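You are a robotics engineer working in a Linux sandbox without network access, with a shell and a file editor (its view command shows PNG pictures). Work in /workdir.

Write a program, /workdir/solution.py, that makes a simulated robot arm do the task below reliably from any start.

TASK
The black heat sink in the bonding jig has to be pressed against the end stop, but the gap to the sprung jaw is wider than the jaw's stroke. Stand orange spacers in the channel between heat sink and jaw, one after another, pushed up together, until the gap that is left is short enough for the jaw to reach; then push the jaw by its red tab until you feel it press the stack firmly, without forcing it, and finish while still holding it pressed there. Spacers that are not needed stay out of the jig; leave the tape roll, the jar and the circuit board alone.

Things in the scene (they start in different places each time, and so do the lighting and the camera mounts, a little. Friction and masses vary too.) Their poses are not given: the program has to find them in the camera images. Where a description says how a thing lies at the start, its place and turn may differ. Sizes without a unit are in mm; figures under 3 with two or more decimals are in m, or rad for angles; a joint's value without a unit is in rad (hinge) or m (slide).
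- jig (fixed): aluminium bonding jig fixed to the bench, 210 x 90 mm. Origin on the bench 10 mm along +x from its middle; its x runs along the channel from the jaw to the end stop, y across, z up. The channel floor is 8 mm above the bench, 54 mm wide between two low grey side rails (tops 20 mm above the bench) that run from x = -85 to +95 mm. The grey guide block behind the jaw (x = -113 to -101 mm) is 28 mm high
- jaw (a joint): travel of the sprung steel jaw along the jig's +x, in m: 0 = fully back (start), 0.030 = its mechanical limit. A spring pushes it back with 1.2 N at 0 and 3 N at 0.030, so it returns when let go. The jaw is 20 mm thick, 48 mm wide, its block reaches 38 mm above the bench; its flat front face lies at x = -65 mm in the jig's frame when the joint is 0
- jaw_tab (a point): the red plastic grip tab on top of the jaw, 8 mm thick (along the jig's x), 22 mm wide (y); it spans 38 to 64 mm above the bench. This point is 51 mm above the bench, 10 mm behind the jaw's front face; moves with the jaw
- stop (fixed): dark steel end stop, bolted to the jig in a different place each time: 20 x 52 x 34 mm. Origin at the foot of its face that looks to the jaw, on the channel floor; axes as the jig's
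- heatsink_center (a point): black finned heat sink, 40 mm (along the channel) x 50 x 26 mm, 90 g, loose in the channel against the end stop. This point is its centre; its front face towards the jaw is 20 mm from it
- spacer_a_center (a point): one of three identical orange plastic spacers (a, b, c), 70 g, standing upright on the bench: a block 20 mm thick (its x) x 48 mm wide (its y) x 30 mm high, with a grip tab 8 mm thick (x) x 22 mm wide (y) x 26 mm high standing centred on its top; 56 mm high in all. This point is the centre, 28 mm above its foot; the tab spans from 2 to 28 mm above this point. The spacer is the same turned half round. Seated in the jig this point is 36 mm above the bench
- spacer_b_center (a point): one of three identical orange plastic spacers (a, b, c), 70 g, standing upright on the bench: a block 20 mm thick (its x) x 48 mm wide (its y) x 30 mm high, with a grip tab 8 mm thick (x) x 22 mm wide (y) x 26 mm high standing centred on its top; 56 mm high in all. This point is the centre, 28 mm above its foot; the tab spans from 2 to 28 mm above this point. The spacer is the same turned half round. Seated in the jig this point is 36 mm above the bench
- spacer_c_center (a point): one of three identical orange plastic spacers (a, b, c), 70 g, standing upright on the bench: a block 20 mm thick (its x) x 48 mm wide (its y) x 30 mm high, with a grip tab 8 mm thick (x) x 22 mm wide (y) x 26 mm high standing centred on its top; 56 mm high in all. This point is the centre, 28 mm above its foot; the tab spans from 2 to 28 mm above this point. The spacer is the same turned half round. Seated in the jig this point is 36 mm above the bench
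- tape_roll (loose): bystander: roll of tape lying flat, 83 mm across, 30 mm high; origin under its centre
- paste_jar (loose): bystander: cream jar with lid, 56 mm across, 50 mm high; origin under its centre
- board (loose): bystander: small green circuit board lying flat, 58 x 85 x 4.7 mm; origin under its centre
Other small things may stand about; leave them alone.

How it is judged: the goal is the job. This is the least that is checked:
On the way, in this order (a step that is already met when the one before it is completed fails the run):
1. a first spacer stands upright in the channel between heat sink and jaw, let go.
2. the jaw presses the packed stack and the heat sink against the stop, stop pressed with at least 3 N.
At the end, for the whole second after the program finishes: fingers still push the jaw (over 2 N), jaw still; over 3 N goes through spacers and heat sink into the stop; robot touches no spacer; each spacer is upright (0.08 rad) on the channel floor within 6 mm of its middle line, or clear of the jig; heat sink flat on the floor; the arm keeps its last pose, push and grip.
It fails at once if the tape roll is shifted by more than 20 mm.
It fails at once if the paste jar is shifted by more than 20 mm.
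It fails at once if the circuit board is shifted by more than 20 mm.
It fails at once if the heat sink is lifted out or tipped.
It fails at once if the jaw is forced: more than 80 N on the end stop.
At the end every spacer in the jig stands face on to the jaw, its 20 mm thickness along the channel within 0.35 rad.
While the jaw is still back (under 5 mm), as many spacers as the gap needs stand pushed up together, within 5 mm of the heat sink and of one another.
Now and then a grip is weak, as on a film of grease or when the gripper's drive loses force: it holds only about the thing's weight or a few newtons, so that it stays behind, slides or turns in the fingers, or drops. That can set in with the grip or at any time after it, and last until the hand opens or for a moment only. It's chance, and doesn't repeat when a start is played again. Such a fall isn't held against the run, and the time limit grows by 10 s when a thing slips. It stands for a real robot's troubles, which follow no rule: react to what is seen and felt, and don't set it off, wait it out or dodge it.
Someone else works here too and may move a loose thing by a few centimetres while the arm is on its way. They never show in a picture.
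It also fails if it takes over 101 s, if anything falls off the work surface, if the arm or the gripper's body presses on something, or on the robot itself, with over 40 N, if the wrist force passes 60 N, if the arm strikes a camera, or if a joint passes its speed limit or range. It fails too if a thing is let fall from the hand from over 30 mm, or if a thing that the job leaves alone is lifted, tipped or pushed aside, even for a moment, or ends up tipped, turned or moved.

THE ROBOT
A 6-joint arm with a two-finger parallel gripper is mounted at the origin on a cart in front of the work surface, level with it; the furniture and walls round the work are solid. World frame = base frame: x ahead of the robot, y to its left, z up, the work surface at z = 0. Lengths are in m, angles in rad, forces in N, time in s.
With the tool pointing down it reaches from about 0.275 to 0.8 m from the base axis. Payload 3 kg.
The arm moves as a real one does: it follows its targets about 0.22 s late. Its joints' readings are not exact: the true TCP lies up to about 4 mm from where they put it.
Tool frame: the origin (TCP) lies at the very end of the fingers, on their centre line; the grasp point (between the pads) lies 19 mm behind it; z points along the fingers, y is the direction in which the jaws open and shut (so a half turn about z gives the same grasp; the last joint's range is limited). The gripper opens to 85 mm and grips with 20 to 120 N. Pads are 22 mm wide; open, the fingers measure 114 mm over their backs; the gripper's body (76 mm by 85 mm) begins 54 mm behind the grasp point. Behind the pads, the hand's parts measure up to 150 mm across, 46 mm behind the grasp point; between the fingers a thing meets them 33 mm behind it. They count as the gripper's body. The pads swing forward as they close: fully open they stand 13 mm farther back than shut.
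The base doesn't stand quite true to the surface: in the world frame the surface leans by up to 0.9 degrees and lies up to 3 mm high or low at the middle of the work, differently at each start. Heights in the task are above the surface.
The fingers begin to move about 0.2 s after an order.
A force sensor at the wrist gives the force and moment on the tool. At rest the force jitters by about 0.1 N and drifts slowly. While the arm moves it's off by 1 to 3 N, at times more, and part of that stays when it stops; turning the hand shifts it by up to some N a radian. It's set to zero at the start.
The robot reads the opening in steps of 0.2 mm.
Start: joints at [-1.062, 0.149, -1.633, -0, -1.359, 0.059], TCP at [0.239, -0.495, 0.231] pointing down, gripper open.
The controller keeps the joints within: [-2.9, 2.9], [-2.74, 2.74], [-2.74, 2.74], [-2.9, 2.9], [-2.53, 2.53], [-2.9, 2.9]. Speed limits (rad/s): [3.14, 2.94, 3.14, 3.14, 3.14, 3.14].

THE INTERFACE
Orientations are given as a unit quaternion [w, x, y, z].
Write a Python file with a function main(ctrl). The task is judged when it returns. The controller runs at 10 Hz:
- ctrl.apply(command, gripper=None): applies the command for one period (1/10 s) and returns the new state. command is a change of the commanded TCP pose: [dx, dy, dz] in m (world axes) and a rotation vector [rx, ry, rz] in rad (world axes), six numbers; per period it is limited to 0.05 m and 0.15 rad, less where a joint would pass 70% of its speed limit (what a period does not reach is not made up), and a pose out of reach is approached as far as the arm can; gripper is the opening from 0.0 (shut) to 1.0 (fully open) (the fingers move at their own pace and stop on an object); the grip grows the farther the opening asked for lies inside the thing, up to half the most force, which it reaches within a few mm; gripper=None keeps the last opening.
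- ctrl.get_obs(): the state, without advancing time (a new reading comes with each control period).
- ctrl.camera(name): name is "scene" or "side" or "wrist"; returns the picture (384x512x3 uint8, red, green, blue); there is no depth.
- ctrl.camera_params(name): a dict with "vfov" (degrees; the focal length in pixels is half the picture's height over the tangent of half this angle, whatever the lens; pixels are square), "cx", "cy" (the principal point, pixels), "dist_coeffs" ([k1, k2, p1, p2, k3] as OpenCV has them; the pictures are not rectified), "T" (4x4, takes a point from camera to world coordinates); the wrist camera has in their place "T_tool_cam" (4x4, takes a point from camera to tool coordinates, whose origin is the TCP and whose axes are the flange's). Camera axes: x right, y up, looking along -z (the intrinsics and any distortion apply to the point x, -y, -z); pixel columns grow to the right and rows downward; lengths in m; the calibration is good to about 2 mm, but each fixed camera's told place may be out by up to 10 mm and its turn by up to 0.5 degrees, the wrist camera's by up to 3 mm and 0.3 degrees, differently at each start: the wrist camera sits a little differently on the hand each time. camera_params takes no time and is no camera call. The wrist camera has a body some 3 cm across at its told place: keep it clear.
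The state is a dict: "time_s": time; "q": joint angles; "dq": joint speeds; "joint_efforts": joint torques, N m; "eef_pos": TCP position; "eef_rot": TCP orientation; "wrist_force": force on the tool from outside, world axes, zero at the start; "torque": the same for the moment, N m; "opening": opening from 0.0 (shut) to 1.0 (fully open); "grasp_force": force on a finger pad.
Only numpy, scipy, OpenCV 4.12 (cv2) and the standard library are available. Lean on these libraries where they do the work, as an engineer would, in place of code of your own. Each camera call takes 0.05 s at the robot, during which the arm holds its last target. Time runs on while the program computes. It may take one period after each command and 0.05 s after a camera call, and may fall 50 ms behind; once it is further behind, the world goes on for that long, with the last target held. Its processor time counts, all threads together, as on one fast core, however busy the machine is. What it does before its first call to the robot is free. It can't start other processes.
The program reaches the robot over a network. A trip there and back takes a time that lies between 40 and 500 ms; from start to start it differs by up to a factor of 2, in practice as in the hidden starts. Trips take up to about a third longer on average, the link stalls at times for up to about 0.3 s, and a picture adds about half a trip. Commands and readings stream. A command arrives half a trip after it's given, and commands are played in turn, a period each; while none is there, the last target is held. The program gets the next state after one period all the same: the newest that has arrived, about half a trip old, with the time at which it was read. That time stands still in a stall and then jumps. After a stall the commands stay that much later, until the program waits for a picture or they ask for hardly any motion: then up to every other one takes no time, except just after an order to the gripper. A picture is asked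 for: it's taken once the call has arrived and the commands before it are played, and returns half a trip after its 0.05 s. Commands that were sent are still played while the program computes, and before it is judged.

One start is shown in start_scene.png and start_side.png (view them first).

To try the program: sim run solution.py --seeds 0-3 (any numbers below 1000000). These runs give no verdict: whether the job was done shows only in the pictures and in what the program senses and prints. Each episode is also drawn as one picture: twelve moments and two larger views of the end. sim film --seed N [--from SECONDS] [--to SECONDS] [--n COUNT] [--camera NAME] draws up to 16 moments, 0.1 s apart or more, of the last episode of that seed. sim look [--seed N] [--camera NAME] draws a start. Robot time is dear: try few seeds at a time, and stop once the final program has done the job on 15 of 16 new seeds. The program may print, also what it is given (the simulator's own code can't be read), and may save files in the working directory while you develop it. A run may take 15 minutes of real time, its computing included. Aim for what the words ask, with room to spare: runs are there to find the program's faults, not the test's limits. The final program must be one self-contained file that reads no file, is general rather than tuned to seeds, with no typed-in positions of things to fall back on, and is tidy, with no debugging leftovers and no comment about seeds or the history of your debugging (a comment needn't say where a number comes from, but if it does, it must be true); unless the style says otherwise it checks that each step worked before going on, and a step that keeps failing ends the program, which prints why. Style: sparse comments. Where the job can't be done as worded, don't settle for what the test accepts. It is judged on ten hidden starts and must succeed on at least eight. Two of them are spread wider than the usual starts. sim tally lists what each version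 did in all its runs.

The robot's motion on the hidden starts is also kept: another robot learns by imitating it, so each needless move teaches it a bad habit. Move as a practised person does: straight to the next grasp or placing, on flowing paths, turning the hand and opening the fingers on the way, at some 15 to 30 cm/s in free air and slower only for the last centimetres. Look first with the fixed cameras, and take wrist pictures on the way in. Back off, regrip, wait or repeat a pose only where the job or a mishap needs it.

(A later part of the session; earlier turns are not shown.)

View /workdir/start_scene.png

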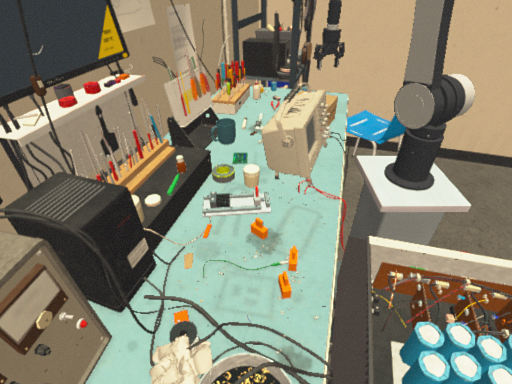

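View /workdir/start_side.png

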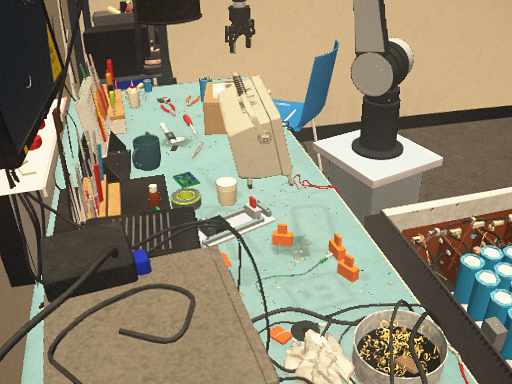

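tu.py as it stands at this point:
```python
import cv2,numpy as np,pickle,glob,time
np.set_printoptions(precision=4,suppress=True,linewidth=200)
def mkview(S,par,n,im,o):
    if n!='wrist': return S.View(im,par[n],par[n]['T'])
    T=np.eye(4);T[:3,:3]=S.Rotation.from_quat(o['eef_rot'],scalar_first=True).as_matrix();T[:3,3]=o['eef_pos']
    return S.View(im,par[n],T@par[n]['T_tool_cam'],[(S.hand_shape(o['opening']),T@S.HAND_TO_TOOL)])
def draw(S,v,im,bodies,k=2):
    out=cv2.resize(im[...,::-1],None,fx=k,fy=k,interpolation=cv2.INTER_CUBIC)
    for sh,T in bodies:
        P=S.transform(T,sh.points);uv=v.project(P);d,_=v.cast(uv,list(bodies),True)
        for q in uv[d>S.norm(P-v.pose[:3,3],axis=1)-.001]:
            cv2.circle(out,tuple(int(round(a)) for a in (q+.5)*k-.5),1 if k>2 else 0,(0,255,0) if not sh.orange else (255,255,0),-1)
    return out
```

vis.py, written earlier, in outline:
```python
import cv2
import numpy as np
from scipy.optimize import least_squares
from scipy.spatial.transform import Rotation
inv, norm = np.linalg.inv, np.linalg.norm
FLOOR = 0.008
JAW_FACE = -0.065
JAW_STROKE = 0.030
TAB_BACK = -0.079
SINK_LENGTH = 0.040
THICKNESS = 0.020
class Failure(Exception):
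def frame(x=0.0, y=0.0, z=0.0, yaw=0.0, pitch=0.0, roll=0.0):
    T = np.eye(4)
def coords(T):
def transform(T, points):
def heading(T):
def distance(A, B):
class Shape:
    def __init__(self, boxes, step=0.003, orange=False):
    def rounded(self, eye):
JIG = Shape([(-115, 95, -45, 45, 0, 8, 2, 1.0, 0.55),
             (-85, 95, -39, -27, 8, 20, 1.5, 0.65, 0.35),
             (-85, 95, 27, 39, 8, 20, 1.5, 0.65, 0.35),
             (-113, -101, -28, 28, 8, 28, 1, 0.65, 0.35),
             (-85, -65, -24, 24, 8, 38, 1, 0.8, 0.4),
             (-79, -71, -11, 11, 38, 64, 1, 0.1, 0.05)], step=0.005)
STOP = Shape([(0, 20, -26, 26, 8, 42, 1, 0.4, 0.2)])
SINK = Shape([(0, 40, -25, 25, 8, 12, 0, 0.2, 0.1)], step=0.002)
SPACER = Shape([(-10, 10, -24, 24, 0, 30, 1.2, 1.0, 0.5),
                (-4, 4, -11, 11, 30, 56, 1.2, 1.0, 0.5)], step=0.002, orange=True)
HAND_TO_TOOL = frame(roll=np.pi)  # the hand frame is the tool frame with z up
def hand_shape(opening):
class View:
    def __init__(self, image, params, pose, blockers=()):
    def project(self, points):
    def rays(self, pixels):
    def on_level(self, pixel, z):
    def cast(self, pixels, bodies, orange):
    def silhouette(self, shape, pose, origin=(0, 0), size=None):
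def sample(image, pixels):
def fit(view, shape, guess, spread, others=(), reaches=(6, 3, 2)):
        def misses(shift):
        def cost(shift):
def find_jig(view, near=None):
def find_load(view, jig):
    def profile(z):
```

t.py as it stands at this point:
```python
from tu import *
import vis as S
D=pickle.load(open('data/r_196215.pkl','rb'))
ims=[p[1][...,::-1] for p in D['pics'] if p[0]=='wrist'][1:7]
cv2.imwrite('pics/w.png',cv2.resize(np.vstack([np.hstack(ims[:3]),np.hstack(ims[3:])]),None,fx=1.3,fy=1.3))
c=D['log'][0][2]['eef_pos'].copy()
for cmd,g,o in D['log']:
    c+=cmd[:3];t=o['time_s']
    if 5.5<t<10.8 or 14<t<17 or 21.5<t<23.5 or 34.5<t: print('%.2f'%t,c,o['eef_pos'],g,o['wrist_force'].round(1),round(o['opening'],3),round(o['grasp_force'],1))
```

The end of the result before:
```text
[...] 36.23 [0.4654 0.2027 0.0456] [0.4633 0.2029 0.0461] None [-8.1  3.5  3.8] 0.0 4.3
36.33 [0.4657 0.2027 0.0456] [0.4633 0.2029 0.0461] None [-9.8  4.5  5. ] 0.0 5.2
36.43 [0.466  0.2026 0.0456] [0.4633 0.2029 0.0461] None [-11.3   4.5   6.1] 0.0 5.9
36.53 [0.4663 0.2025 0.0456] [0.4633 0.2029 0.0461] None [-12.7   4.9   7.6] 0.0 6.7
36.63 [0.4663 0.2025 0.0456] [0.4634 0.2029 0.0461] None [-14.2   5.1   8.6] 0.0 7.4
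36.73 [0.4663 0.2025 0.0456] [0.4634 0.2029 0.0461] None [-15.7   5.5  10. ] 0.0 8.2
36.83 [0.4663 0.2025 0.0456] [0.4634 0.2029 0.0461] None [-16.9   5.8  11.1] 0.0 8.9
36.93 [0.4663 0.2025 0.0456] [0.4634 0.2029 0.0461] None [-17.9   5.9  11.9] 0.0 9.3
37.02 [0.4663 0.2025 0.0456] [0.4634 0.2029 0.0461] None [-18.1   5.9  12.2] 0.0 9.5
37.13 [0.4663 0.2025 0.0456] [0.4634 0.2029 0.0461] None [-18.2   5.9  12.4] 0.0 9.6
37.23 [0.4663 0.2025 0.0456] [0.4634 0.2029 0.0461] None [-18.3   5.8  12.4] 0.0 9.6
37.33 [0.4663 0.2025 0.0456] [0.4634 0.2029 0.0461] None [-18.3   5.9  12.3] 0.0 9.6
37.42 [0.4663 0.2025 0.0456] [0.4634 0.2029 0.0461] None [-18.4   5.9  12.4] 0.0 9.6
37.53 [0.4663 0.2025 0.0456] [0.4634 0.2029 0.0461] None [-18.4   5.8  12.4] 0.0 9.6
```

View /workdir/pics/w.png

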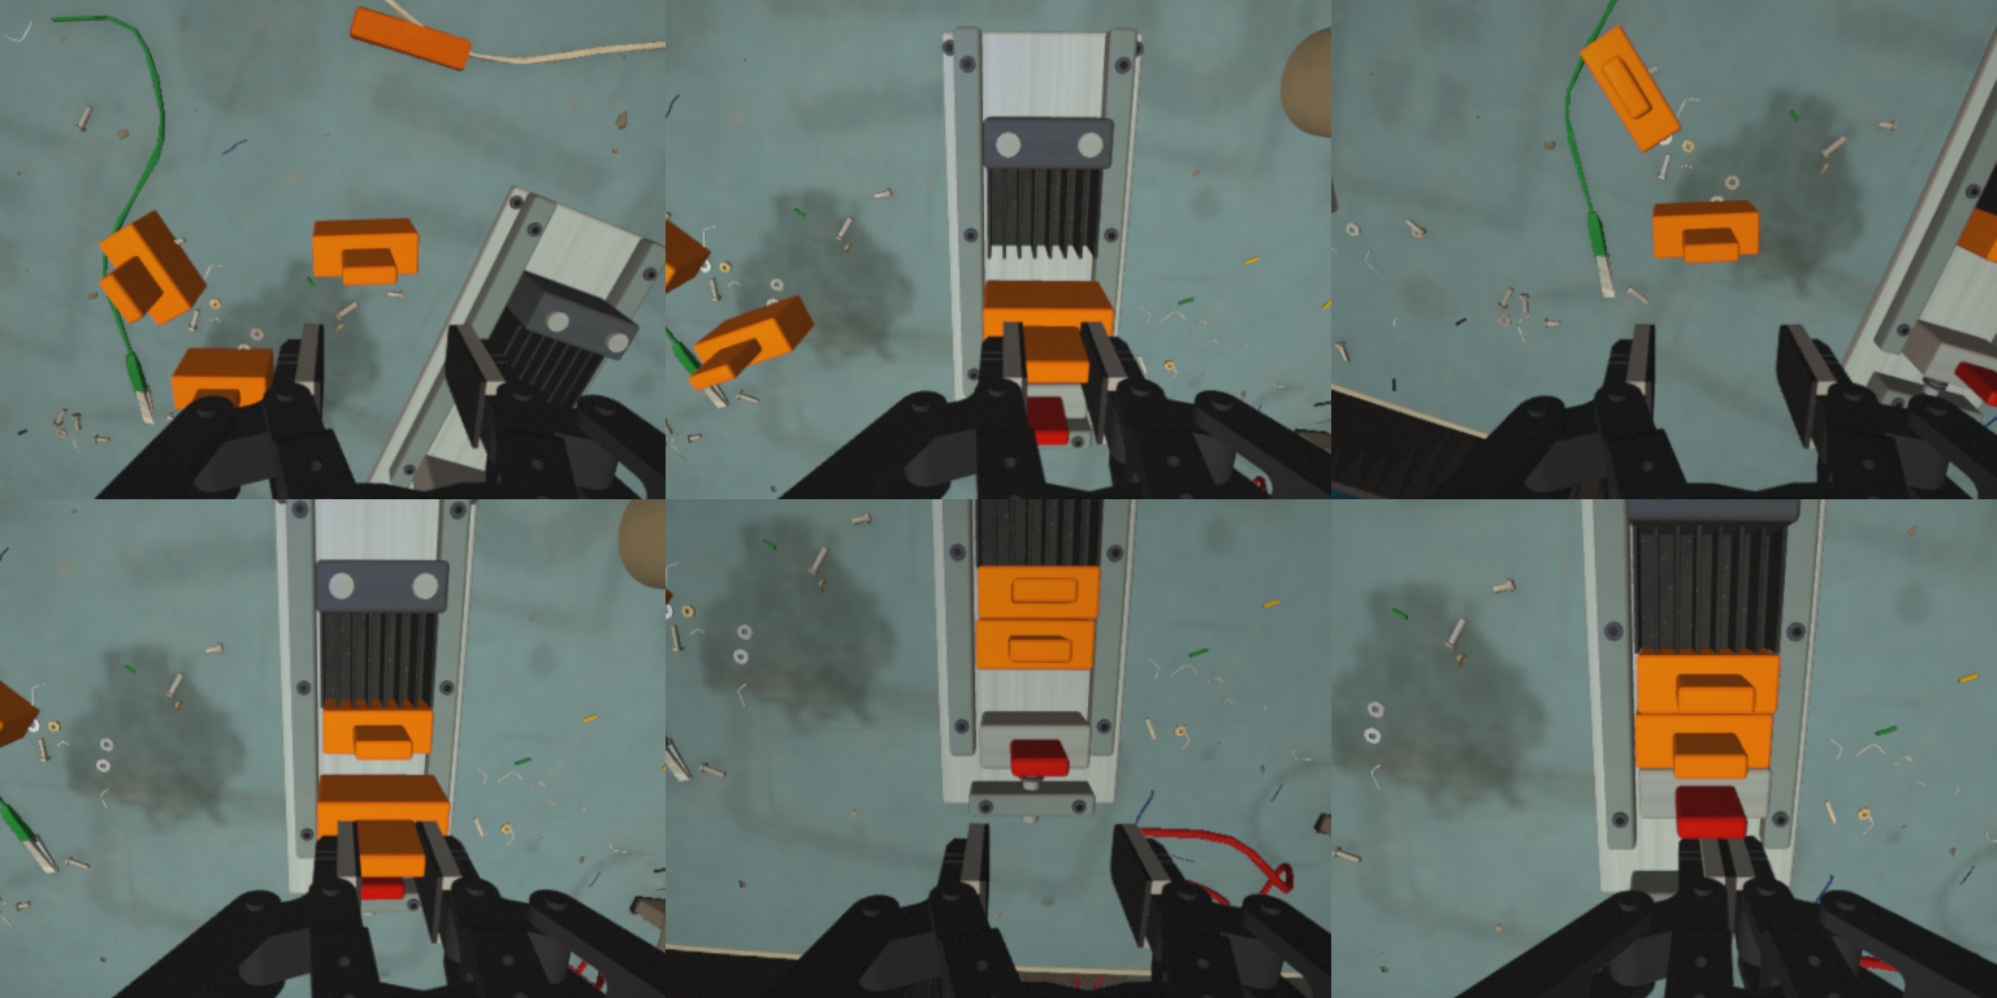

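```bash
cd /workdir; cat > t.py <<'E'
from tu import *
import vis as S
D=pickle.load(open('data/r_196215.pkl','rb'))
c=D['log'][0][2]['eef_pos'].copy()
for cmd,g,o in D['log']:
    c+=cmd[:3];t=o['time_s']
    if 11.4<t<14.3 or 24.5<t<30.5: print('%.2f'%t,c,o['eef_pos'],g,o['wrist_force'].round(1),o['q'][[1,2,4]],o['joint_efforts'][[0,1,2,4]].round(1))
E
python t.py; sim film --seed 3 --from 15 --to 23.6 --n 12 --camera wrist
```

```text
11.50 [0.512  0.1959 0.044 ] [0.5122 0.1954 0.0452] None [-0.1 -0.2 -0.8] [ 0.33   -1.8199 -0.9831] [-4.5 -6.1  6.5  2.3]
11.60 [0.512  0.1959 0.0438] [0.5122 0.1954 0.0451] None [-0.1 -0.  -0.8] [ 0.3303 -1.82   -0.9827] [-4.3 -6.1  6.5  2.3]
11.69 [0.512  0.1959 0.0436] [0.5122 0.1954 0.0449] None [-0.  -0.2 -0.8] [ 0.3306 -1.8201 -0.9823] [-3.9 -6.1  6.5  2.3]
11.80 [0.512  0.1959 0.0434] [0.5122 0.1954 0.0447] None [-0.1  0.1 -0.7] [ 0.3309 -1.8202 -0.9819] [-3.5 -6.1  6.5  2.3]
11.90 [0.512  0.1959 0.0432] [0.5122 0.1954 0.0444] None [ 0.1 -0.1 -0.6] [ 0.3312 -1.8203 -0.9815] [-3.2 -6.1  6.5  2.3]
11.99 [0.512  0.1959 0.043 ] [0.5122 0.1954 0.0443] None [ 0.  -0.1 -0.6] [ 0.3315 -1.8204 -0.9812] [-2.9 -6.1  6.5  2.3]
12.10 [0.512  0.1959 0.0428] [0.5123 0.1954 0.0441] None [ 0.2 -0.4  1.6] [ 0.3317 -1.8204 -0.9807] [-2.5 -5.2  6.2  2.3]
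12.19 [0.512  0.1959 0.0426] [0.5123 0.1954 0.0441] None [-0.  -0.8  3.3] [ 0.3318 -1.8204 -0.9806] [-2.1 -4.1  5.9  2.4]
12.30 [0.512  0.1959 0.0433] [0.5125 0.1954 0.0441] None [-0.1 -1.5  6.5] [ 0.3319 -1.8203 -0.9803] [-1.7 -2.8  5.5  2.6]
12.39 [0.512  0.1959 0.0443] [0.5125 0.1954 0.044 ] None [-0.3 -1.9  8.5] [ 0.332  -1.8203 -0.9801] [-1.7 -1.9  5.3  2.6]
12.50 [0.512  0.1958 0.0453] [0.5125 0.1953 0.044 ] None [-0.4 -2.   8.8] [ 0.332  -1.8203 -0.98  ] [-1.7 -3.   5.5  2.6]
12.60 [0.512  0.1958 0.0456] [0.5125 0.1954 0.044 ] None [-0.4 -2.   8.8] [ 0.3321 -1.8203 -0.98  ] [-1.7 -7.4  6.   2.1]
12.70 [0.512  0.1958 0.0456] [0.5125 0.1953 0.044 ] None [-0.3 -2.   9. ] [ 0.332  -1.8203 -0.98  ] [ -1.7 -13.4   6.9   1.2]
12.80 [0.512  0.1958 0.0456] [0.5125 0.1953 0.044 ] None [-0.3 -1.8  8.8] [ 0.332  -1.8203 -0.98  ] [ -1.7 -17.6   7.5   0.5]
12.90 [0.512  0.1958 0.0456] [0.5125 0.1953 0.044 ] None [-0.4 -1.8  8.9] [ 0.332  -1.8203 -0.98  ] [ -1.8 -19.7   7.9  -0. ]
13.00 [0.512  0.1958 0.0456] [0.5125 0.1953 0.044 ] None [-0.3 -2.   8.9] [ 0.3321 -1.8203 -0.98  ] [ -1.8 -20.5   8.1  -0.2]
13.09 [0.512  0.1958 0.0456] [0.5125 0.1953 0.044 ] None [-0.5 -1.8  8.9] [ 0.332  -1.8203 -0.98  ] [ -1.7 -20.8   8.1  -0.3]
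13.20 [0.512  0.1958 0.0456] [0.5125 0.1953 0.044 ] None [-0.4 -1.8  8.9] [ 0.332  -1.8203 -0.98  ] [ -1.8 -21.    8.1  -0.4]
13.30 [0.5122 0.1958 0.0456] [0.5125 0.1953 0.044 ] None [-0.5 -1.9  9. ] [ 0.3321 -1.8203 -0.98  ] [ -1.7 -21.    8.2  -0.4]
13.40 [0.5124 0.1958 0.0456] [0.5125 0.1953 0.044 ] None [-0.4 -2.   9.1] [ 0.332  -1.8203 -0.98  ] [ -1.8 -21.1   8.2  -0.4]
13.50 [0.5128 0.1957 0.0456] [0.5125 0.1953 0.044 ] None [-0.4 -1.9  8.9] [ 0.332  -1.8203 -0.98  ] [ -1.9 -20.5   8.5  -0.4]
13.60 [0.5132 0.1956 0.0456] [0.5125 0.1953 0.044 ] None [-0.5 -2.   9. ] [ 0.332  -1.8203 -0.98  ] [ -2.5 -19.    9.4  -0.5]
13.70 [0.5136 0.1955 0.0456] [0.5125 0.1953 0.044 ] None [-0.4 -2.   8.8] [ 0.3321 -1.8203 -0.98  ] [ -3.2 -16.4  11.   -0.6]
13.79 [0.514  0.1955 0.0456] [0.5125 0.1953 0.044 ] None [-0.4 -2.1  8.8] [ 0.3321 -1.8203 -0.98  ] [ -4.1 -13.5  12.9  -0.6]
13.90 [0.5144 0.1954 0.0456] [0.5125 0.1953 0.044 ] None [-0.3 -1.9  8.8] [ 0.3321 -1.8203 -0.98  ] [-5.2 -9.9 15.3 -0.8]
14.00 [0.5148 0.1953 0.0456] [0.5125 0.1953 0.044 ] None [-0.4 -2.   8.9] [ 0.332  -1.8203 -0.98  ] [-6.2 -6.3 17.6 -1. ]
14.09 [0.5152 0.1952 0.0456] [0.5125 0.1953 0.044 ] None [-0.4 -2.   8.9] [ 0.3321 -1.8203 -0.9801] [-7.1 -3.1 19.8 -1. ]
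14.20 [0.5156 0.1951 0.0456] [0.5125 0.1954 0.044 ] None [-0.2 -1.4  8.5] [ 0.3321 -1.8203 -0.98  ] [-8.3  0.8 22.5 -1.2]
24.53 [0.4889 0.1992 0.0422] [0.489  0.199  0.0435] None [-0.  -0.1 -0.4] [ 0.2765 -1.8934 -0.9509] [11.4 -4.2  6.3  2.3]
24.64 [0.4889 0.1992 0.042 ] [0.489  0.199  0.0433] None [ 0.1 -0.2 -0.4] [ 0.2768 -1.8935 -0.9505] [11.3 -4.2  6.3  2.3]
24.73 [0.4889 0.1992 0.0418] [0.489  0.199  0.0431] None [ 0.  -0.1 -0.5] [ 0.277  -1.8936 -0.9502] [11.3 -4.2  6.2  2.3]
24.84 [0.4889 0.1992 0.0416] [0.489  0.199  0.0429] None [-0.1  0.1 -0.5] [ 0.2774 -1.8936 -0.9497] [11.3 -4.3  6.2  2.3]
24.94 [0.4889 0.1992 0.0414] [0.489  0.199  0.0427] None [ 0.1  0.1 -0.6] [ 0.2778 -1.8937 -0.9493] [11.3 -4.2  6.2  2.3]
25.04 [0.4889 0.1992 0.0412] [0.489  0.199  0.0425] None [-0.   0.1 -0.6] [ 0.2781 -1.8938 -0.9489] [11.2 -4.2  6.2  2.3]
25.14 [0.4889 0.1992 0.041 ] [0.489  0.199  0.0424] None [ 0.1 -0.2  1.8] [ 0.2783 -1.8939 -0.9485] [11.2 -3.4  6.   2.3]
25.24 [0.4889 0.1992 0.0408] [0.4891 0.199  0.0424] None [-0.1 -0.9  3.8] [ 0.2784 -1.8938 -0.9483] [11.2 -2.2  5.6  2.5]
25.34 [0.4889 0.1992 0.0415] [0.4892 0.199  0.0423] None [-0.4 -1.7  6.4] [ 0.2786 -1.8938 -0.948 ] [11.2 -1.   5.3  2.6]
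25.44 [0.4889 0.1992 0.0426] [0.4893 0.1989 0.0423] None [-0.6 -1.6  8.7] [ 0.2787 -1.8938 -0.9478] [11.2 -0.1  5.1  2.7]
25.52 [0.4889 0.1992 0.0436] [0.4893 0.1989 0.0422] None [-0.7 -1.8  9.2] [ 0.2787 -1.8938 -0.9477] [11.2 -0.9  5.2  2.6]
25.64 [0.4889 0.1992 0.044 ] [0.4893 0.1989 0.0422] None [-0.8 -1.8  9.2] [ 0.2787 -1.8938 -0.9477] [11.3 -6.3  5.9  2. ]
25.73 [0.4889 0.1992 0.044 ] [0.4893 0.1989 0.0422] None [-0.8 -1.7  9.1] [ 0.2787 -1.8938 -0.9477] [ 11.2 -12.2   6.6   1.3]
25.84 [0.4889 0.1992 0.044 ] [0.4893 0.1989 0.0422] None [-0.7 -1.7  9.1] [ 0.2787 -1.8938 -0.9477] [ 11.2 -17.8   7.4   0.3]
25.93 [0.4889 0.1992 0.044 ] [0.4893 0.1989 0.0422] None [-0.7 -1.8  9.2] [ 0.2787 -1.8938 -0.9477] [ 11.2 -20.1   7.8  -0.2]
26.04 [0.4889 0.1992 0.044 ] [0.4893 0.1989 0.0422] None [-0.8 -1.8  9.1] [ 0.2787 -1.8938 -0.9477] [ 11.2 -21.2   8.   -0.5]
26.14 [0.4889 0.1992 0.044 ] [0.4893 0.1989 0.0422] None [-0.9 -1.8  9.2] [ 0.2787 -1.8938 -0.9477] [ 11.2 -21.5   8.1  -0.6]
26.24 [0.4889 0.1992 0.044 ] [0.4893 0.1989 0.0422] None [-0.6 -1.8  9.1] [ 0.2787 -1.8938 -0.9477] [ 11.2 -21.7   8.1  -0.7]
26.33 [0.489  0.1992 0.044 ] [0.4893 0.1989 0.0422] None [-0.9 -1.7  9.3] [ 0.2787 -1.8938 -0.9477] [ 11.1 -21.7   8.2  -0.7]
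26.44 [0.4893 0.1991 0.044 ] [0.4893 0.1989 0.0422] None [-0.7 -1.8  9.2] [ 0.2787 -1.8938 -0.9477] [ 11.2 -21.8   8.2  -0.7]
26.53 [0.4897 0.1991 0.044 ] [0.4893 0.1989 0.0422] None [-0.8 -1.7  9.2] [ 0.2787 -1.8938 -0.9477] [ 11.  -21.3   8.4  -0.8]
26.63 [0.4901 0.199  0.044 ] [0.4893 0.1989 0.0422] None [-0.8 -1.9  9.2] [ 0.2787 -1.8938 -0.9477] [ 10.5 -19.9   9.2  -0.8]
26.74 [0.4904 0.1989 0.044 ] [0.4893 0.1989 0.0422] None [-0.7 -2.   9.2] [ 0.2787 -1.8938 -0.9477] [  9.6 -17.2  10.9  -0.8]
26.84 [0.4908 0.1988 0.044 ] [0.4893 0.1989 0.0422] None [-0.7 -2.   9.1] [ 0.2787 -1.8938 -0.9477] [  8.6 -14.   12.9  -0.9]
26.94 [0.4912 0.1987 0.044 ] [0.4893 0.1989 0.0423] None [-0.9 -1.9  9.1] [ 0.2787 -1.8938 -0.9477] [  7.5 -10.7  15.   -1. ]
27.04 [0.4916 0.1987 0.044 ] [0.4893 0.1989 0.0422] None [-0.8 -1.8  9.1] [ 0.2787 -1.8938 -0.9477] [ 6.3 -7.2 17.3 -1.1]
27.14 [0.492  0.1986 0.044 ] [0.4893 0.1989 0.0422] None [-0.8 -1.8  9.1] [ 0.2787 -1.8938 -0.9477] [ 5.3 -3.6 19.6 -1.2]
27.24 [0.4924 0.1985 0.044 ] [0.4893 0.1989 0.0422] None [-0.8 -1.9  9.1] [ 0.2787 -1.8938 -0.9477] [ 4.1 -0.1 21.8 -1.3]
27.34 [0.4928 0.1984 0.044 ] [0.4893 0.1989 0.0422] None [-0.8 -1.9  9.1] [ 0.2787 -1.8938 -0.9477] [ 3.   3.4 24.1 -1.4]
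27.44 [0.4932 0.1983 0.044 ] [0.4893 0.1989 0.0422] None [-0.8 -2.7 13.2] [ 0.2788 -1.8937 -0.9477] [ 1.8  3.4 25.7 -1.6]
27.54 [0.4936 0.1983 0.044 ] [0.4898 0.1992 0.0422] None [-1.5 -1.6 12.2] [ 0.28   -1.8924 -0.9477] [ 0.7  1.1 23.9 -1.7]
27.64 [0.494  0.1982 0.044 ] [0.4902 0.1994 0.0422] None [-1.6 -1.3 12.2] [ 0.2808 -1.8913 -0.9478] [-0.3  1.4 23.9 -1.8]
27.74 [0.4944 0.1981 0.044 ] [0.4905 0.1995 0.0422] None [-1.6 -0.8 12.4] [ 0.2816 -1.8903 -0.9477] [-1.4  1.6 24.  -1.9]
27.84 [0.4948 0.198  0.044 ] [0.4909 0.1997 0.0422] None [-2.  -1.2 12.1] [ 0.2824 -1.8894 -0.9477] [-2.6  1.6 24.  -2. ]
27.94 [0.4952 0.1979 0.044 ] [0.4912 0.1999 0.0422] None [-1.8 -1.  12.2] [ 0.2831 -1.8884 -0.9477] [-3.6  1.6 24.  -2.1]
28.03 [0.4955 0.1979 0.044 ] [0.4916 0.2001 0.0422] None [-1.6 -1.3 12.2] [ 0.2838 -1.8875 -0.9477] [-4.7  1.6 24.  -2.2]
28.14 [0.4959 0.1978 0.044 ] [0.4919 0.2002 0.0422] None [-1.5 -0.9 12.3] [ 0.2846 -1.8865 -0.948 ] [-5.9  1.5 24.  -2. ]
28.24 [0.4963 0.1977 0.044 ] [0.492  0.2002 0.0422] None [-1.5 -1.1 12.4] [ 0.2854 -1.8855 -0.9489] [-7.   1.5 23.9 -1.7]
28.34 [0.4967 0.1976 0.044 ] [0.4923 0.2004 0.0422] None [-1.6 -1.3 12.4] [ 0.2862 -1.8845 -0.9491] [-8.1  1.5 24.  -1.7]
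28.44 [0.4971 0.1975 0.044 ] [0.4926 0.2005 0.0422] None [-1.5 -1.1 12.2] [ 0.287  -1.8835 -0.9493] [-9.2  1.5 24.  -1.7]
28.54 [0.4974 0.1975 0.044 ] [0.4929 0.2007 0.0422] None [-1.4 -1.  12.3] [ 0.2877 -1.8826 -0.9495] [-10.4   1.4  23.9  -1.7]
28.63 [0.4976 0.1974 0.044 ] [0.4932 0.2008 0.0422] None [-1.3 -1.2 12.2] [ 0.2884 -1.8817 -0.9496] [-11.2   1.4  23.8  -1.7]
28.74 [0.4977 0.1974 0.044 ] [0.4935 0.201  0.0422] None [-1.3 -1.1 12.5] [ 0.2891 -1.8808 -0.9498] [-12.2   1.4  24.   -1.7]
28.84 [0.4977 0.1974 0.044 ] [0.4937 0.2011 0.0422] None [-1.4 -1.3 12.6] [ 0.2898 -1.88   -0.9499] [-13.    1.2  23.8  -1.7]
28.94 [0.4977 0.1974 0.044 ] [0.4939 0.2012 0.0422] None [-1.6 -1.1 12.5] [ 0.2903 -1.8793 -0.9501] [-13.5   1.1  23.8  -1.7]
29.04 [0.4977 0.1974 0.044 ] [0.4941 0.2013 0.0422] None [-1.6 -1.3 12.6] [ 0.2906 -1.8789 -0.9502] [-13.7   1.1  23.8  -1.7]
29.13 [0.4977 0.1974 0.044 ] [0.4941 0.2013 0.0422] None [-1.6 -1.4 12.7] [ 0.2908 -1.8787 -0.9503] [-13.7   1.2  23.8  -1.7]
29.24 [0.4977 0.1974 0.044 ] [0.4941 0.2013 0.0422] None [-1.8 -1.5 12.7] [ 0.2909 -1.8786 -0.9503] [-13.8   1.2  23.9  -1.7]
29.34 [0.4977 0.1974 0.044 ] [0.4941 0.2013 0.0422] None [-1.5 -1.3 12.4] [ 0.2909 -1.8786 -0.9503] [-13.8   1.2  23.8  -1.7]
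29.44 [0.4977 0.1974 0.044 ] [0.4941 0.2013 0.0422] 0.5 [-1.6 -1.3 12.7] [ 0.2909 -1.8786 -0.9503] [-13.8   1.2  23.9  -1.7]
29.54 [0.4977 0.1974 0.044 ] [0.4941 0.2013 0.0422] 0.5 [-1.7 -1.2 12.6] [ 0.2909 -1.8786 -0.9503] [-13.8   1.3  23.9  -1.7]
29.64 [0.4977 0.1974 0.044 ] [0.4941 0.2013 0.0422] 0.5 [-1.7 -1.3 12.6] [ 0.2909 -1.8786 -0.9504] [-13.8   1.3  23.9  -1.6]
29.74 [0.4977 0.1974 0.044 ] [0.494  0.2013 0.042 ] 0.5 [-0.2  0.3 -0.2] [ 0.2911 -1.8787 -0.9502] [-13.8  -0.6  23.9  -1.7]
29.84 [0.4977 0.1974 0.048 ] [0.494  0.2006 0.0415] None [-0.3 -0.1 -0.4] [ 0.292  -1.8787 -0.9503] [-13.7  -5.3  29.8  -2.8]
29.94 [0.4977 0.1974 0.056 ] [0.4945 0.1989 0.042 ] None [-0.6 -0.7 -0.5] [ 0.2924 -1.8771 -0.9535] [-12.2  -5.1  29.   -2.1]
30.03 [0.4977 0.1974 0.068 ] [0.496  0.1981 0.0431] None [-0.1 -0.4 -0.1] [ 0.2925 -1.8745 -0.9552] [-11.8 -13.   28.   -2.5]
30.14 [0.4928 0.1983 0.076 ] [0.4963 0.197  0.0442] None [-0.3  0.3  0.1] [ 0.2925 -1.8717 -0.9609] [-11.8 -48.9  28.8  -2.7]
30.24 [0.4829 0.2001 0.0799] [0.4955 0.196  0.0474] None [ 0.   0.4 -0.7] [ 0.2888 -1.8688 -0.9724] [-11.7 -68.9  30.8  -2.8]
30.34 [0.4682 0.2028 0.0798] [0.496  0.196  0.0569] None [ 0.4 -0.3 -0.1] [ 0.2741 -1.8647 -0.9895] [ -8.2 -61.7  27.2  -2.5]
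30.43 [0.4534 0.2055 0.0797] [0.4958 0.1959 0.0672] None [ 0.  -0.4 -0.6] [ 0.2553 -1.8637 -1.0048] [  5.5 -57.6  16.9  -2.2]
picture: /workdir/pics/part_0_3.png
```

```bash
cd /workdir; cat > kin.py <<'E'
from tu import *
import vis as S
from scipy.spatial.transform import Rotation as R
from scipy.optimize import least_squares
def fk(q,p):
    F=S.frame
    return F(0,0,p[0],q[0])@F(p[1],p[2],0,0,q[1])@F(0,0,p[3],0,-q[2])@F(p[4],p[5],p[6],q[3])@F(0,0,0,0,-q[4])@F(p[8],p[9],p[7],q[5]+np.pi)
def tool(o):
    T=S.frame(*o['eef_pos']);T[:3,:3]=R.from_quat(o['eef_rot'],scalar_first=True).as_matrix();return T
if __name__=='__main__':
  D=pickle.load(open('data/r_196215.pkl','rb'));D0=pickle.load(open(glob.glob('data/p1*')[0],'rb'))
  O=[l[2] for l in D['log']][::4]+[l[1] for l in D0['log']][::4]
  r=least_squares(lambda p:np.concatenate([fk(o['q'],p)[:3,3]-o['eef_pos'] for o in O]+[p*1e-5]),np.array([.3,0,0,.4,0,0,.4,.3,0,0]))
  print(r.x,abs(r.fun).max());print(fk(O[50]['q'],r.x),tool(O[50]))
E
python kin.py
```

View /workdir/pics/part_0_3.png

```text
[ 0.283   0.      0.009   0.3768 -0.      0.009   0.5043  0.3186  0.     -0.0504] 5.042999999326419e-06
[[ 0.98   -0.1991  0.0039  0.49  ]
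 [-0.1991 -0.98    0.0012  0.1992]
 [ 0.0035 -0.002  -1.      0.0823]
 [ 0.      0.      0.      1.    ]] [[ 0.98   -0.1991  0.0039  0.49  ]
 [-0.1991 -0.98    0.0012  0.1992]
 [ 0.0035 -0.002  -1.      0.0823]
 [ 0.      0.      0.      1.    ]]
```

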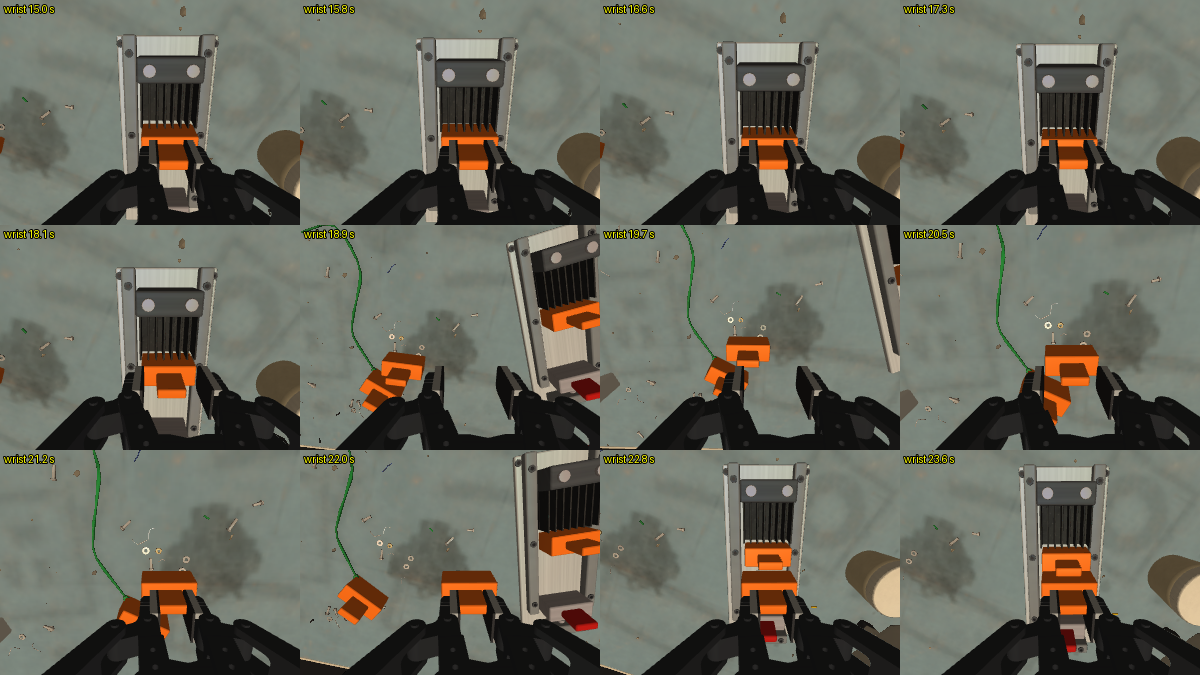

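```bash
cd /workdir; cat > kin.py <<'E'
from tu import *
import vis as S, sys
from scipy.spatial.transform import Rotation as R
from scipy.optimize import least_squares
p=[.283,0,0.009,.3768,0,.009,.5043,.3186,0,-.0504]
def fk(q,p=p):
    F=S.frame
    return F(0,0,p[0],q[0])@F(p[1],p[2],0,0,q[1])@F(0,0,p[3],0,-q[2])@F(p[4],p[5],p[6],q[3])@F(0,0,0,0,-q[4])@F(p[8],p[9],p[7],q[5]+np.pi)
def tool(o):
    T=S.frame(*o['eef_pos']);T[:3,:3]=R.from_quat(o['eef_rot'],scalar_first=True).as_matrix();return T
if __name__=='__main__':
  D=pickle.load(open('data/r_196215.pkl','rb'));D0=pickle.load(open(glob.glob('data/p1*')[0],'rb'))
  O=[l[2] for l in D['log']][::4]+[l[1] for l in D0['log']][::4]
  def mk(x): return [x[0],0,x[1],x[2],0,0,x[3],x[4],0,x[5]]
  r=least_squares(lambda x:np.concatenate([fk(o['q'],mk(x))[:3,3]-o['eef_pos'] for o in O]),np.array([.3,0,.4,.4,.3,0]))
  print(r.x.tolist(),abs(r.fun).max());p=mk(r.x)
  def jac(q):
    T=fk(q,p);return np.array([np.r_[(A:=fk(q+d*1e-5,p))[:3,3]-T[:3,3],R.from_matrix(A[:3,:3]@T[:3,:3].T).as_rotvec()]/1e-5 for d in np.eye(6)]).T
  print(jac(O[50]['q']))
  T=tool(D['pics'][0][2])
  for i,(cmd,g,o) in enumerate(D['log']):
    T=T.copy();T[:3,3]+=cmd[:3];T[:3,:3]=R.from_rotvec(cmd[3:]).as_matrix()@T[:3,:3];A=tool(o)
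    e=np.linalg.solve(jac(o['q']),np.r_[T[:3,3]-A[:3,3],R.from_matrix(T[:3,:3]@A[:3,:3].T).as_rotvec()])
    if abs(e).max()<.012 and i%3==0: print('%.1f'%o['time_s'],(e*1000).round(1),(o['dq']*1000).round(0),o['joint_efforts'].round(1),o['wrist_force'].round(0))
E
python kin.py
```

```text
[0.28299000122136153, 0.01807999790285099, 0.3768300001112287, 0.5042999999513857, 0.31857000130512264, -0.050439997902723105] 7.720091232954474e-11
[[-0.1992 -0.1809  0.5112 -0.1422  0.2871  0.    ]
 [ 0.49   -0.0869  0.2455  0.2385  0.138   0.    ]
 [ 0.     -0.528   0.4401 -0.044   0.0013  0.    ]
 [ 0.     -0.4329  0.4329  0.7843  0.4332  0.0039]
 [ 0.      0.9014 -0.9014  0.3767 -0.9013  0.0012]
 [ 1.      0.      0.     -0.4929  0.0006 -1.    ]]
7.0 [-2.9  3.3 -4.4  1.3  2.   0. ] [-11.  15. -25.  -2.  22.  -1.] [-14.  -15.3   6.3  -2.9   2.1  -0.7] [-0.  0.  0.]
7.3 [-0.2 -2.9  0.9  1.3 -6.7  0. ] [ 1.  0. -0. -1.  2.  0.] [-12.9 -13.    5.9  -2.3   2.4  -0.8] [-1.  2. 15.]
9.1 [-0.2  3.  -2.6  0.4  6.1 -0.9] [ 0. -3. -3.  1.  2. -2.] [-12.1 -51.2   7.3  -0.8   2.3  -0.8] [ 0.  0. -1.]
10.3 [ 0.5  2.7  0.2  0.6  1.8 -0.2] [-1. 12. -3. -1. 17. -0.] [-8.9 -7.4  6.7 -4.3  2.2 -0.7] [ 0. -0. -1.]
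10.6 [ 0.5  1.7  0.6  0.8  0.1 -0.2] [-2.  1.  0.  1.  2.  0.] [-7.8 -6.1  6.6 -4.3  2.3 -0.7] [-0. -0. -1.]
10.9 [ 0.5  2.1  0.5  0.7  0.7 -0.2] [-2. -0. -2. -0.  1.  1.] [-6.8 -6.1  6.5 -4.3  2.2 -0.5] [ 0. -0. -1.]
11.2 [ 0.5  2.5  0.4  0.8  1.3 -0.2] [ 1.  4.  0. -1.  5. -1.] [-5.7 -6.   6.5 -4.3  2.2 -0.5] [ 0.  0. -1.]
11.5 [ 0.5  2.5  0.4  0.8  1.3 -0.1] [ 0.  2. -2. -0.  4. -0.] [-4.5 -6.1  6.5 -4.2  2.3 -0.4] [-0. -0. -1.]
11.8 [ 0.5  2.6  0.4  0.8  1.3 -0.1] [-0.  3. -1.  1.  3.  2.] [-3.5 -6.1  6.5 -4.2  2.3 -0.3] [-0.  0. -1.]
12.1 [ 0.5  2.7  0.3  0.9  1.3 -0.1] [ 0.  1.  0. -4.  1. -0.] [-2.5 -5.2  6.2 -4.   2.3 -0.2] [ 0. -0.  2.]
12.4 [ 0.5  0.2  0.8  1.4 -2.1 -0.1] [ 0.  0. -0. -1. -0.  0.] [-1.7 -1.9  5.3 -3.6  2.6 -0.2] [-0. -2.  8.]
12.7 [ 0.5 -1.9  1.4  1.5 -4.8 -0.2] [-2. -2. -1.  2. -0.  1.] [ -1.7 -13.4   6.9  -3.6   1.2  -0.2] [-0. -2.  9.]
13.0 [ 0.5 -1.9  1.4  1.5 -4.8 -0.2] [ 0.  2.  1. -0. -1.  1.] [ -1.8 -20.5   8.1  -3.5  -0.2  -0.2] [-0. -2.  9.]
13.3 [ 0.4 -1.7  1.8  1.5 -4.9 -0.4] [ 1. -1. -0.  2. -1. -0.] [ -1.7 -21.    8.2  -3.5  -0.4  -0.2] [-0. -2.  9.]
13.6 [-0.8  0.4  4.5  1.5 -5.5 -1.5] [-0. -1.  0.  0. -1.  1.] [ -2.5 -19.    9.4  -3.5  -0.5  -0.3] [-0. -2.  9.]
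13.9 [-2.1  2.7  7.4  1.5 -6.2 -2.8] [ 1.  0. -0.  1. -2. -0.] [-5.2 -9.9 15.3 -3.5 -0.8 -0.7] [-0. -2.  9.]
14.2 [-3.4  5.  10.4  1.5 -6.8 -3.2] [ 1.  0. -1. -1.  1. -4.] [-8.3  0.8 22.5 -3.5 -1.2 -0.8] [-0. -1.  9.]
14.5 [-4.7  5.7 11.4  1.6 -7.4 -3.2] [ 0. 10. 10.  0. -1. -3.] [-11.3   0.9  23.6  -3.5  -1.6  -0.8] [-2. -2. 14.]
14.8 [-5.9  5.7 11.4  1.6 -8.1 -3.2] [-1.  7. 10.  1. -1. -5.] [-14.3   1.   23.7  -3.5  -2.   -0.8] [-3. -2. 15.]
15.1 [-5.9  5.6 11.4  1.5 -7.7 -3.2] [-5.  8. 10. -0. -3. -4.] [-13.2   0.8  23.5  -3.5  -1.7  -0.8] [-3.  1. 14.]
15.4 [-5.8  5.7 11.4  1.5 -7.6 -3.2] [-4. 10.  9. -1. -5. -6.] [-13.1   0.8  23.6  -3.4  -1.6  -0.8] [-3.  1. 14.]
15.7 [-5.6  4.5  9.9  1.5 -6.1 -2.5] [ -1.   7.   8.   0. -11.  -3.] [-14.6   1.3  24.   -3.4  -0.9  -0.8] [-6.  2. 17.]
16.0 [-5.5  3.4  8.3  1.4 -4.3 -1.8] [ 2.  2.  3. -1. -1. -1.] [-15.6   1.8  24.3  -3.4  -0.2  -0.8] [-9.  3. 19.]
16.3 [-5.5  3.2  8.2  1.4 -4.2 -1.8] [-0. -2.  1.  0.  0.  0.] [-15.6   1.9  24.4  -3.4  -0.2  -0.8] [-10.   3.  19.]
16.6 [-5.2  2.7  8.3  1.6 -4.5 -1.7] [-5. 16. -1.  1.  2. -1.] [-12.6  -4.4  24.4  -3.4  -0.2  -0.8] [-0.  0.  1.]
19.7 [ 0.1  4.4 -5.3  0.6  4.  -0.2] [ 0. 31.  1. -1. 34.  1.] [-12.  -13.5   4.8   2.9   2.2  -0.8] [-0. -0.  0.]
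20.0 [ 0.1  2.1 -0.7  0.7  0.1 -0.2] [-2. -2.  3.  1.  4. -2.] [-12.  -10.4   5.4   3.    2.4  -0.8] [-1.  1. 20.]
23.3 [ 0.   2.3  0.3  0.7  1.3 -0.3] [ 1.  5. -2. -3. 10.  0.] [11.6 -5.1  6.4 -4.3  2.3  0.8] [ 0.  0. -1.]
23.6 [ 0.1  1.8  0.6  0.8  0.2 -0.4] [ 0. -1. -1.  0.  2.  0.] [11.6 -4.3  6.3 -4.3  2.3  0.8] [-0.  0. -1.]
23.9 [ 0.1  2.4  0.4  0.8  1.1 -0.3] [ 0.  1.  0.  1.  2. -0.] [11.5 -4.1  6.2 -4.2  2.3  0.8] [-0. -0. -0.]
24.2 [ 0.1  2.6  0.4  0.8  1.4 -0.4] [ 0.  3. -0. -0.  4. -1.] [11.4 -4.2  6.2 -4.3  2.3  0.8] [ 0.  0. -0.]
24.5 [ 0.1  2.6  0.4  0.8  1.5 -0.3] [ 0.  4. -3. -1.  5. -1.] [11.4 -4.2  6.3 -4.3  2.3  0.7] [-0. -0. -0.]
24.8 [ 0.1  2.6  0.4  0.8  1.4 -0.3] [ 0.  3. -2.  0.  6.  0.] [11.3 -4.3  6.2 -4.2  2.3  0.7] [-0.  0. -0.]
25.1 [ 0.1  2.7  0.3  1.   1.5 -0.3] [ 1.  3.  1. -1.  2. -1.] [11.2 -3.4  6.  -4.1  2.3  0.8] [ 0. -0.  2.]
25.4 [ 0.1 -0.1  0.9  1.5 -2.3 -0.5] [-2. -1.  1. -2.  3.  2.] [11.2 -0.1  5.1 -3.5  2.7  0.8] [-1. -2.  9.]
25.7 [ 0.1 -2.4  1.5  1.6 -5.3 -0.6] [ 1.  2. -1. -0.  0. -0.] [ 11.2 -12.2   6.6  -3.5   1.3   0.8] [-1. -2.  9.]
26.0 [ 0.1 -2.4  1.5  1.6 -5.3 -0.5] [-0.  1.  0. -1. -2. -1.] [ 11.2 -21.2   8.   -3.5  -0.5   0.7] [-1. -2.  9.]
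26.3 [-0.1 -2.2  1.8  1.6 -5.4 -0.7] [-0.  1.  2. -1.  1.  0.] [ 11.1 -21.7   8.2  -3.5  -0.7   0.7] [-1. -2.  9.]
26.6 [-1.3 -0.1  4.4  1.7 -5.9 -2. ] [-1. -1.  2. -1. -3. -1.] [ 10.5 -19.9   9.2  -3.5  -0.8   0.7] [-1. -2.  9.]
26.9 [-2.7  2.2  7.3  1.7 -6.5 -3.4] [-2.  0. -0. -0. -2. -1.] [  7.5 -10.7  15.   -3.4  -1.    0.2] [-1. -2.  9.]
27.2 [-4.2  4.5 10.2  1.7 -7.  -4.9] [-1. -2.  0.  1. -0. -1.] [ 4.1 -0.1 21.8 -3.4 -1.3 -0.4] [-1. -2.  9.]
27.5 [-5.6  5.5 11.6  1.8 -7.5 -6.3] [ 1.  9. 12. -0. -1.  0.] [ 0.7  1.1 23.9 -3.4 -1.7 -0.9] [-1. -2. 12.]
27.8 [-7.   5.4 11.5  1.8 -8.1 -6. ] [-0.  8. 10. -0.  3. -6.] [-2.6  1.6 24.  -3.3 -2.  -0.8] [-2. -1. 12.]
28.1 [-8.4  5.4 11.5  1.9 -8.4 -6. ] [  1.   5.  10.   2. -14.  -4.] [-5.9  1.5 24.  -3.3 -2.  -0.8] [-2. -1. 12.]
28.4 [-9.7  5.4 11.5  1.9 -7.7 -6. ] [-1.  6. 10.  0. -1. -3.] [-9.2  1.5 24.  -3.3 -1.7 -0.7] [-2. -1. 12.]
28.7 [-10.4   4.4  10.2   2.   -7.4  -5.4] [ 0.  8.  9.  1. -3. -4.] [-12.2   1.4  24.   -3.2  -1.7  -0.8] [-1. -1. 13.]
29.0 [-10.4   2.9   8.3   2.   -7.1  -4.4] [ 0.  2.  3. -1. -1. -1.] [-13.7   1.1  23.8  -3.2  -1.7  -0.7] [-2. -1. 13.]
29.3 [-10.4   2.6   8.    2.   -6.9  -4.3] [-2. -0.  1. -1.  3. -2.] [-13.8   1.2  23.8  -3.2  -1.7  -0.8] [-2. -1. 12.]
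29.6 [-10.4   2.6   7.9   2.   -6.9  -4.3] [ 0. -2.  3. -2.  1. -2.] [-13.8   1.3  23.9  -3.2  -1.6  -0.8] [-2. -1. 13.]
31.4 [ 0.4  0.8 -0.1  1.   0.2 -0.2] [ 2. -2. -4.  2.  1.  3.] [ 11.7 -44.4   6.7   3.   -2.3   0.8] [0. 0. 0.]
33.2 [-6.2  9.7 11.2  0.8 -4.9 -6.5] [-39.  50.  68.  -1. -35. -35.] [-13.4  -3.9  28.4   2.9  -2.1  -0.8] [-2.  2. -2.]
33.5 [-1.6  4.2  4.   0.8 -1.2 -2.3] [-5.  5.  9. -1. -4. -7.] [-13.6  -3.   29.    2.8  -2.   -0.8] [-2.  3. -1.]
33.8 [-1.6  4.1  3.7  0.8 -0.6 -2. ] [-2.  7.  9. -1. -3. -5.] [-13.8  -2.9  29.3   2.7  -2.1  -0.7] [-2.  3. -1.]
34.1 [-1.5  3.9  3.5  0.8 -0.4 -1.9] [-3.  5.  8. -0. -2. -5.] [-13.9  -3.1  29.3   2.6  -2.1  -0.8] [-2.  3. -2.]
34.4 [-1.5  3.9  3.5  0.7 -0.4 -2. ] [-4.  7.  8. -1. -2. -3.] [-13.9  -3.   29.3   2.5  -2.1  -0.8] [-2.  3. -1.]
34.7 [-1.5  3.9  3.5  0.7 -0.4 -1.9] [-4.  7.  5.  1. -2. -1.] [-13.9  -3.1  29.3   2.4  -2.   -0.8] [-2.  3. -2.]
35.0 [-1.5  4.   3.7  0.7 -0.4 -2. ] [-6.  7.  7. -1.  1. -3.] [-13.9  -3.1  29.4   2.3  -2.   -0.8] [-3.  3. -2.]
35.3 [-1.5  3.9  3.6  0.8 -0.4 -2. ] [-4.  7.  6.  0. -1. -4.] [-13.9  -3.1  29.3   2.3  -2.   -0.8] [-2.  3. -1.]
35.6 [-1.5  4.   3.6  0.7 -0.4 -2. ] [-5.  7.  7.  1. -2. -2.] [-13.9  -3.2  29.3   2.2  -2.   -0.8] [-2.  3. -1.]
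35.9 [-1.6  4.   3.6  0.7 -0.1 -2. ] [-3.  5.  7.  2. -7. -5.] [-14.5  -3.1  29.6   2.1  -1.7  -0.8] [-4.  4.  0.]
36.2 [-2.3  4.3  3.9 -0.1  1.7 -2. ] [-6.  5.  6.  8. -7. -5.] [-15.4  -1.9  29.9   1.3  -0.7  -0.8] [-8.  3.  4.]
36.5 [-2.8  4.5  4.1 -1.1  3.5 -2. ] [-5.  3.  3.  4. -7. -3.] [-17.2  -1.   30.6   0.7   0.2  -0.8] [-13.   5.   8.]
36.8 [-2.3  3.   2.2 -1.8  5.8 -0.9] [-0.  4.  5.  2. -7. -2.] [-18.5  -0.2  31.    0.2   1.2  -0.7] [-17.   6.  11.]
37.1 [-2.1  2.4  1.5 -2.1  6.6 -0.4] [ 1. -1. -0.  1.  1.  0.] [-18.9   0.2  31.2  -0.    1.5  -0.7] [-18.   6.  12.]
37.4 [-2.2  2.4  1.5 -2.1  6.7 -0.4] [-0. -0.  1. -1.  0. -2.] [-18.9   0.2  31.2  -0.    1.5  -0.8] [-18.   6.  12.]
```

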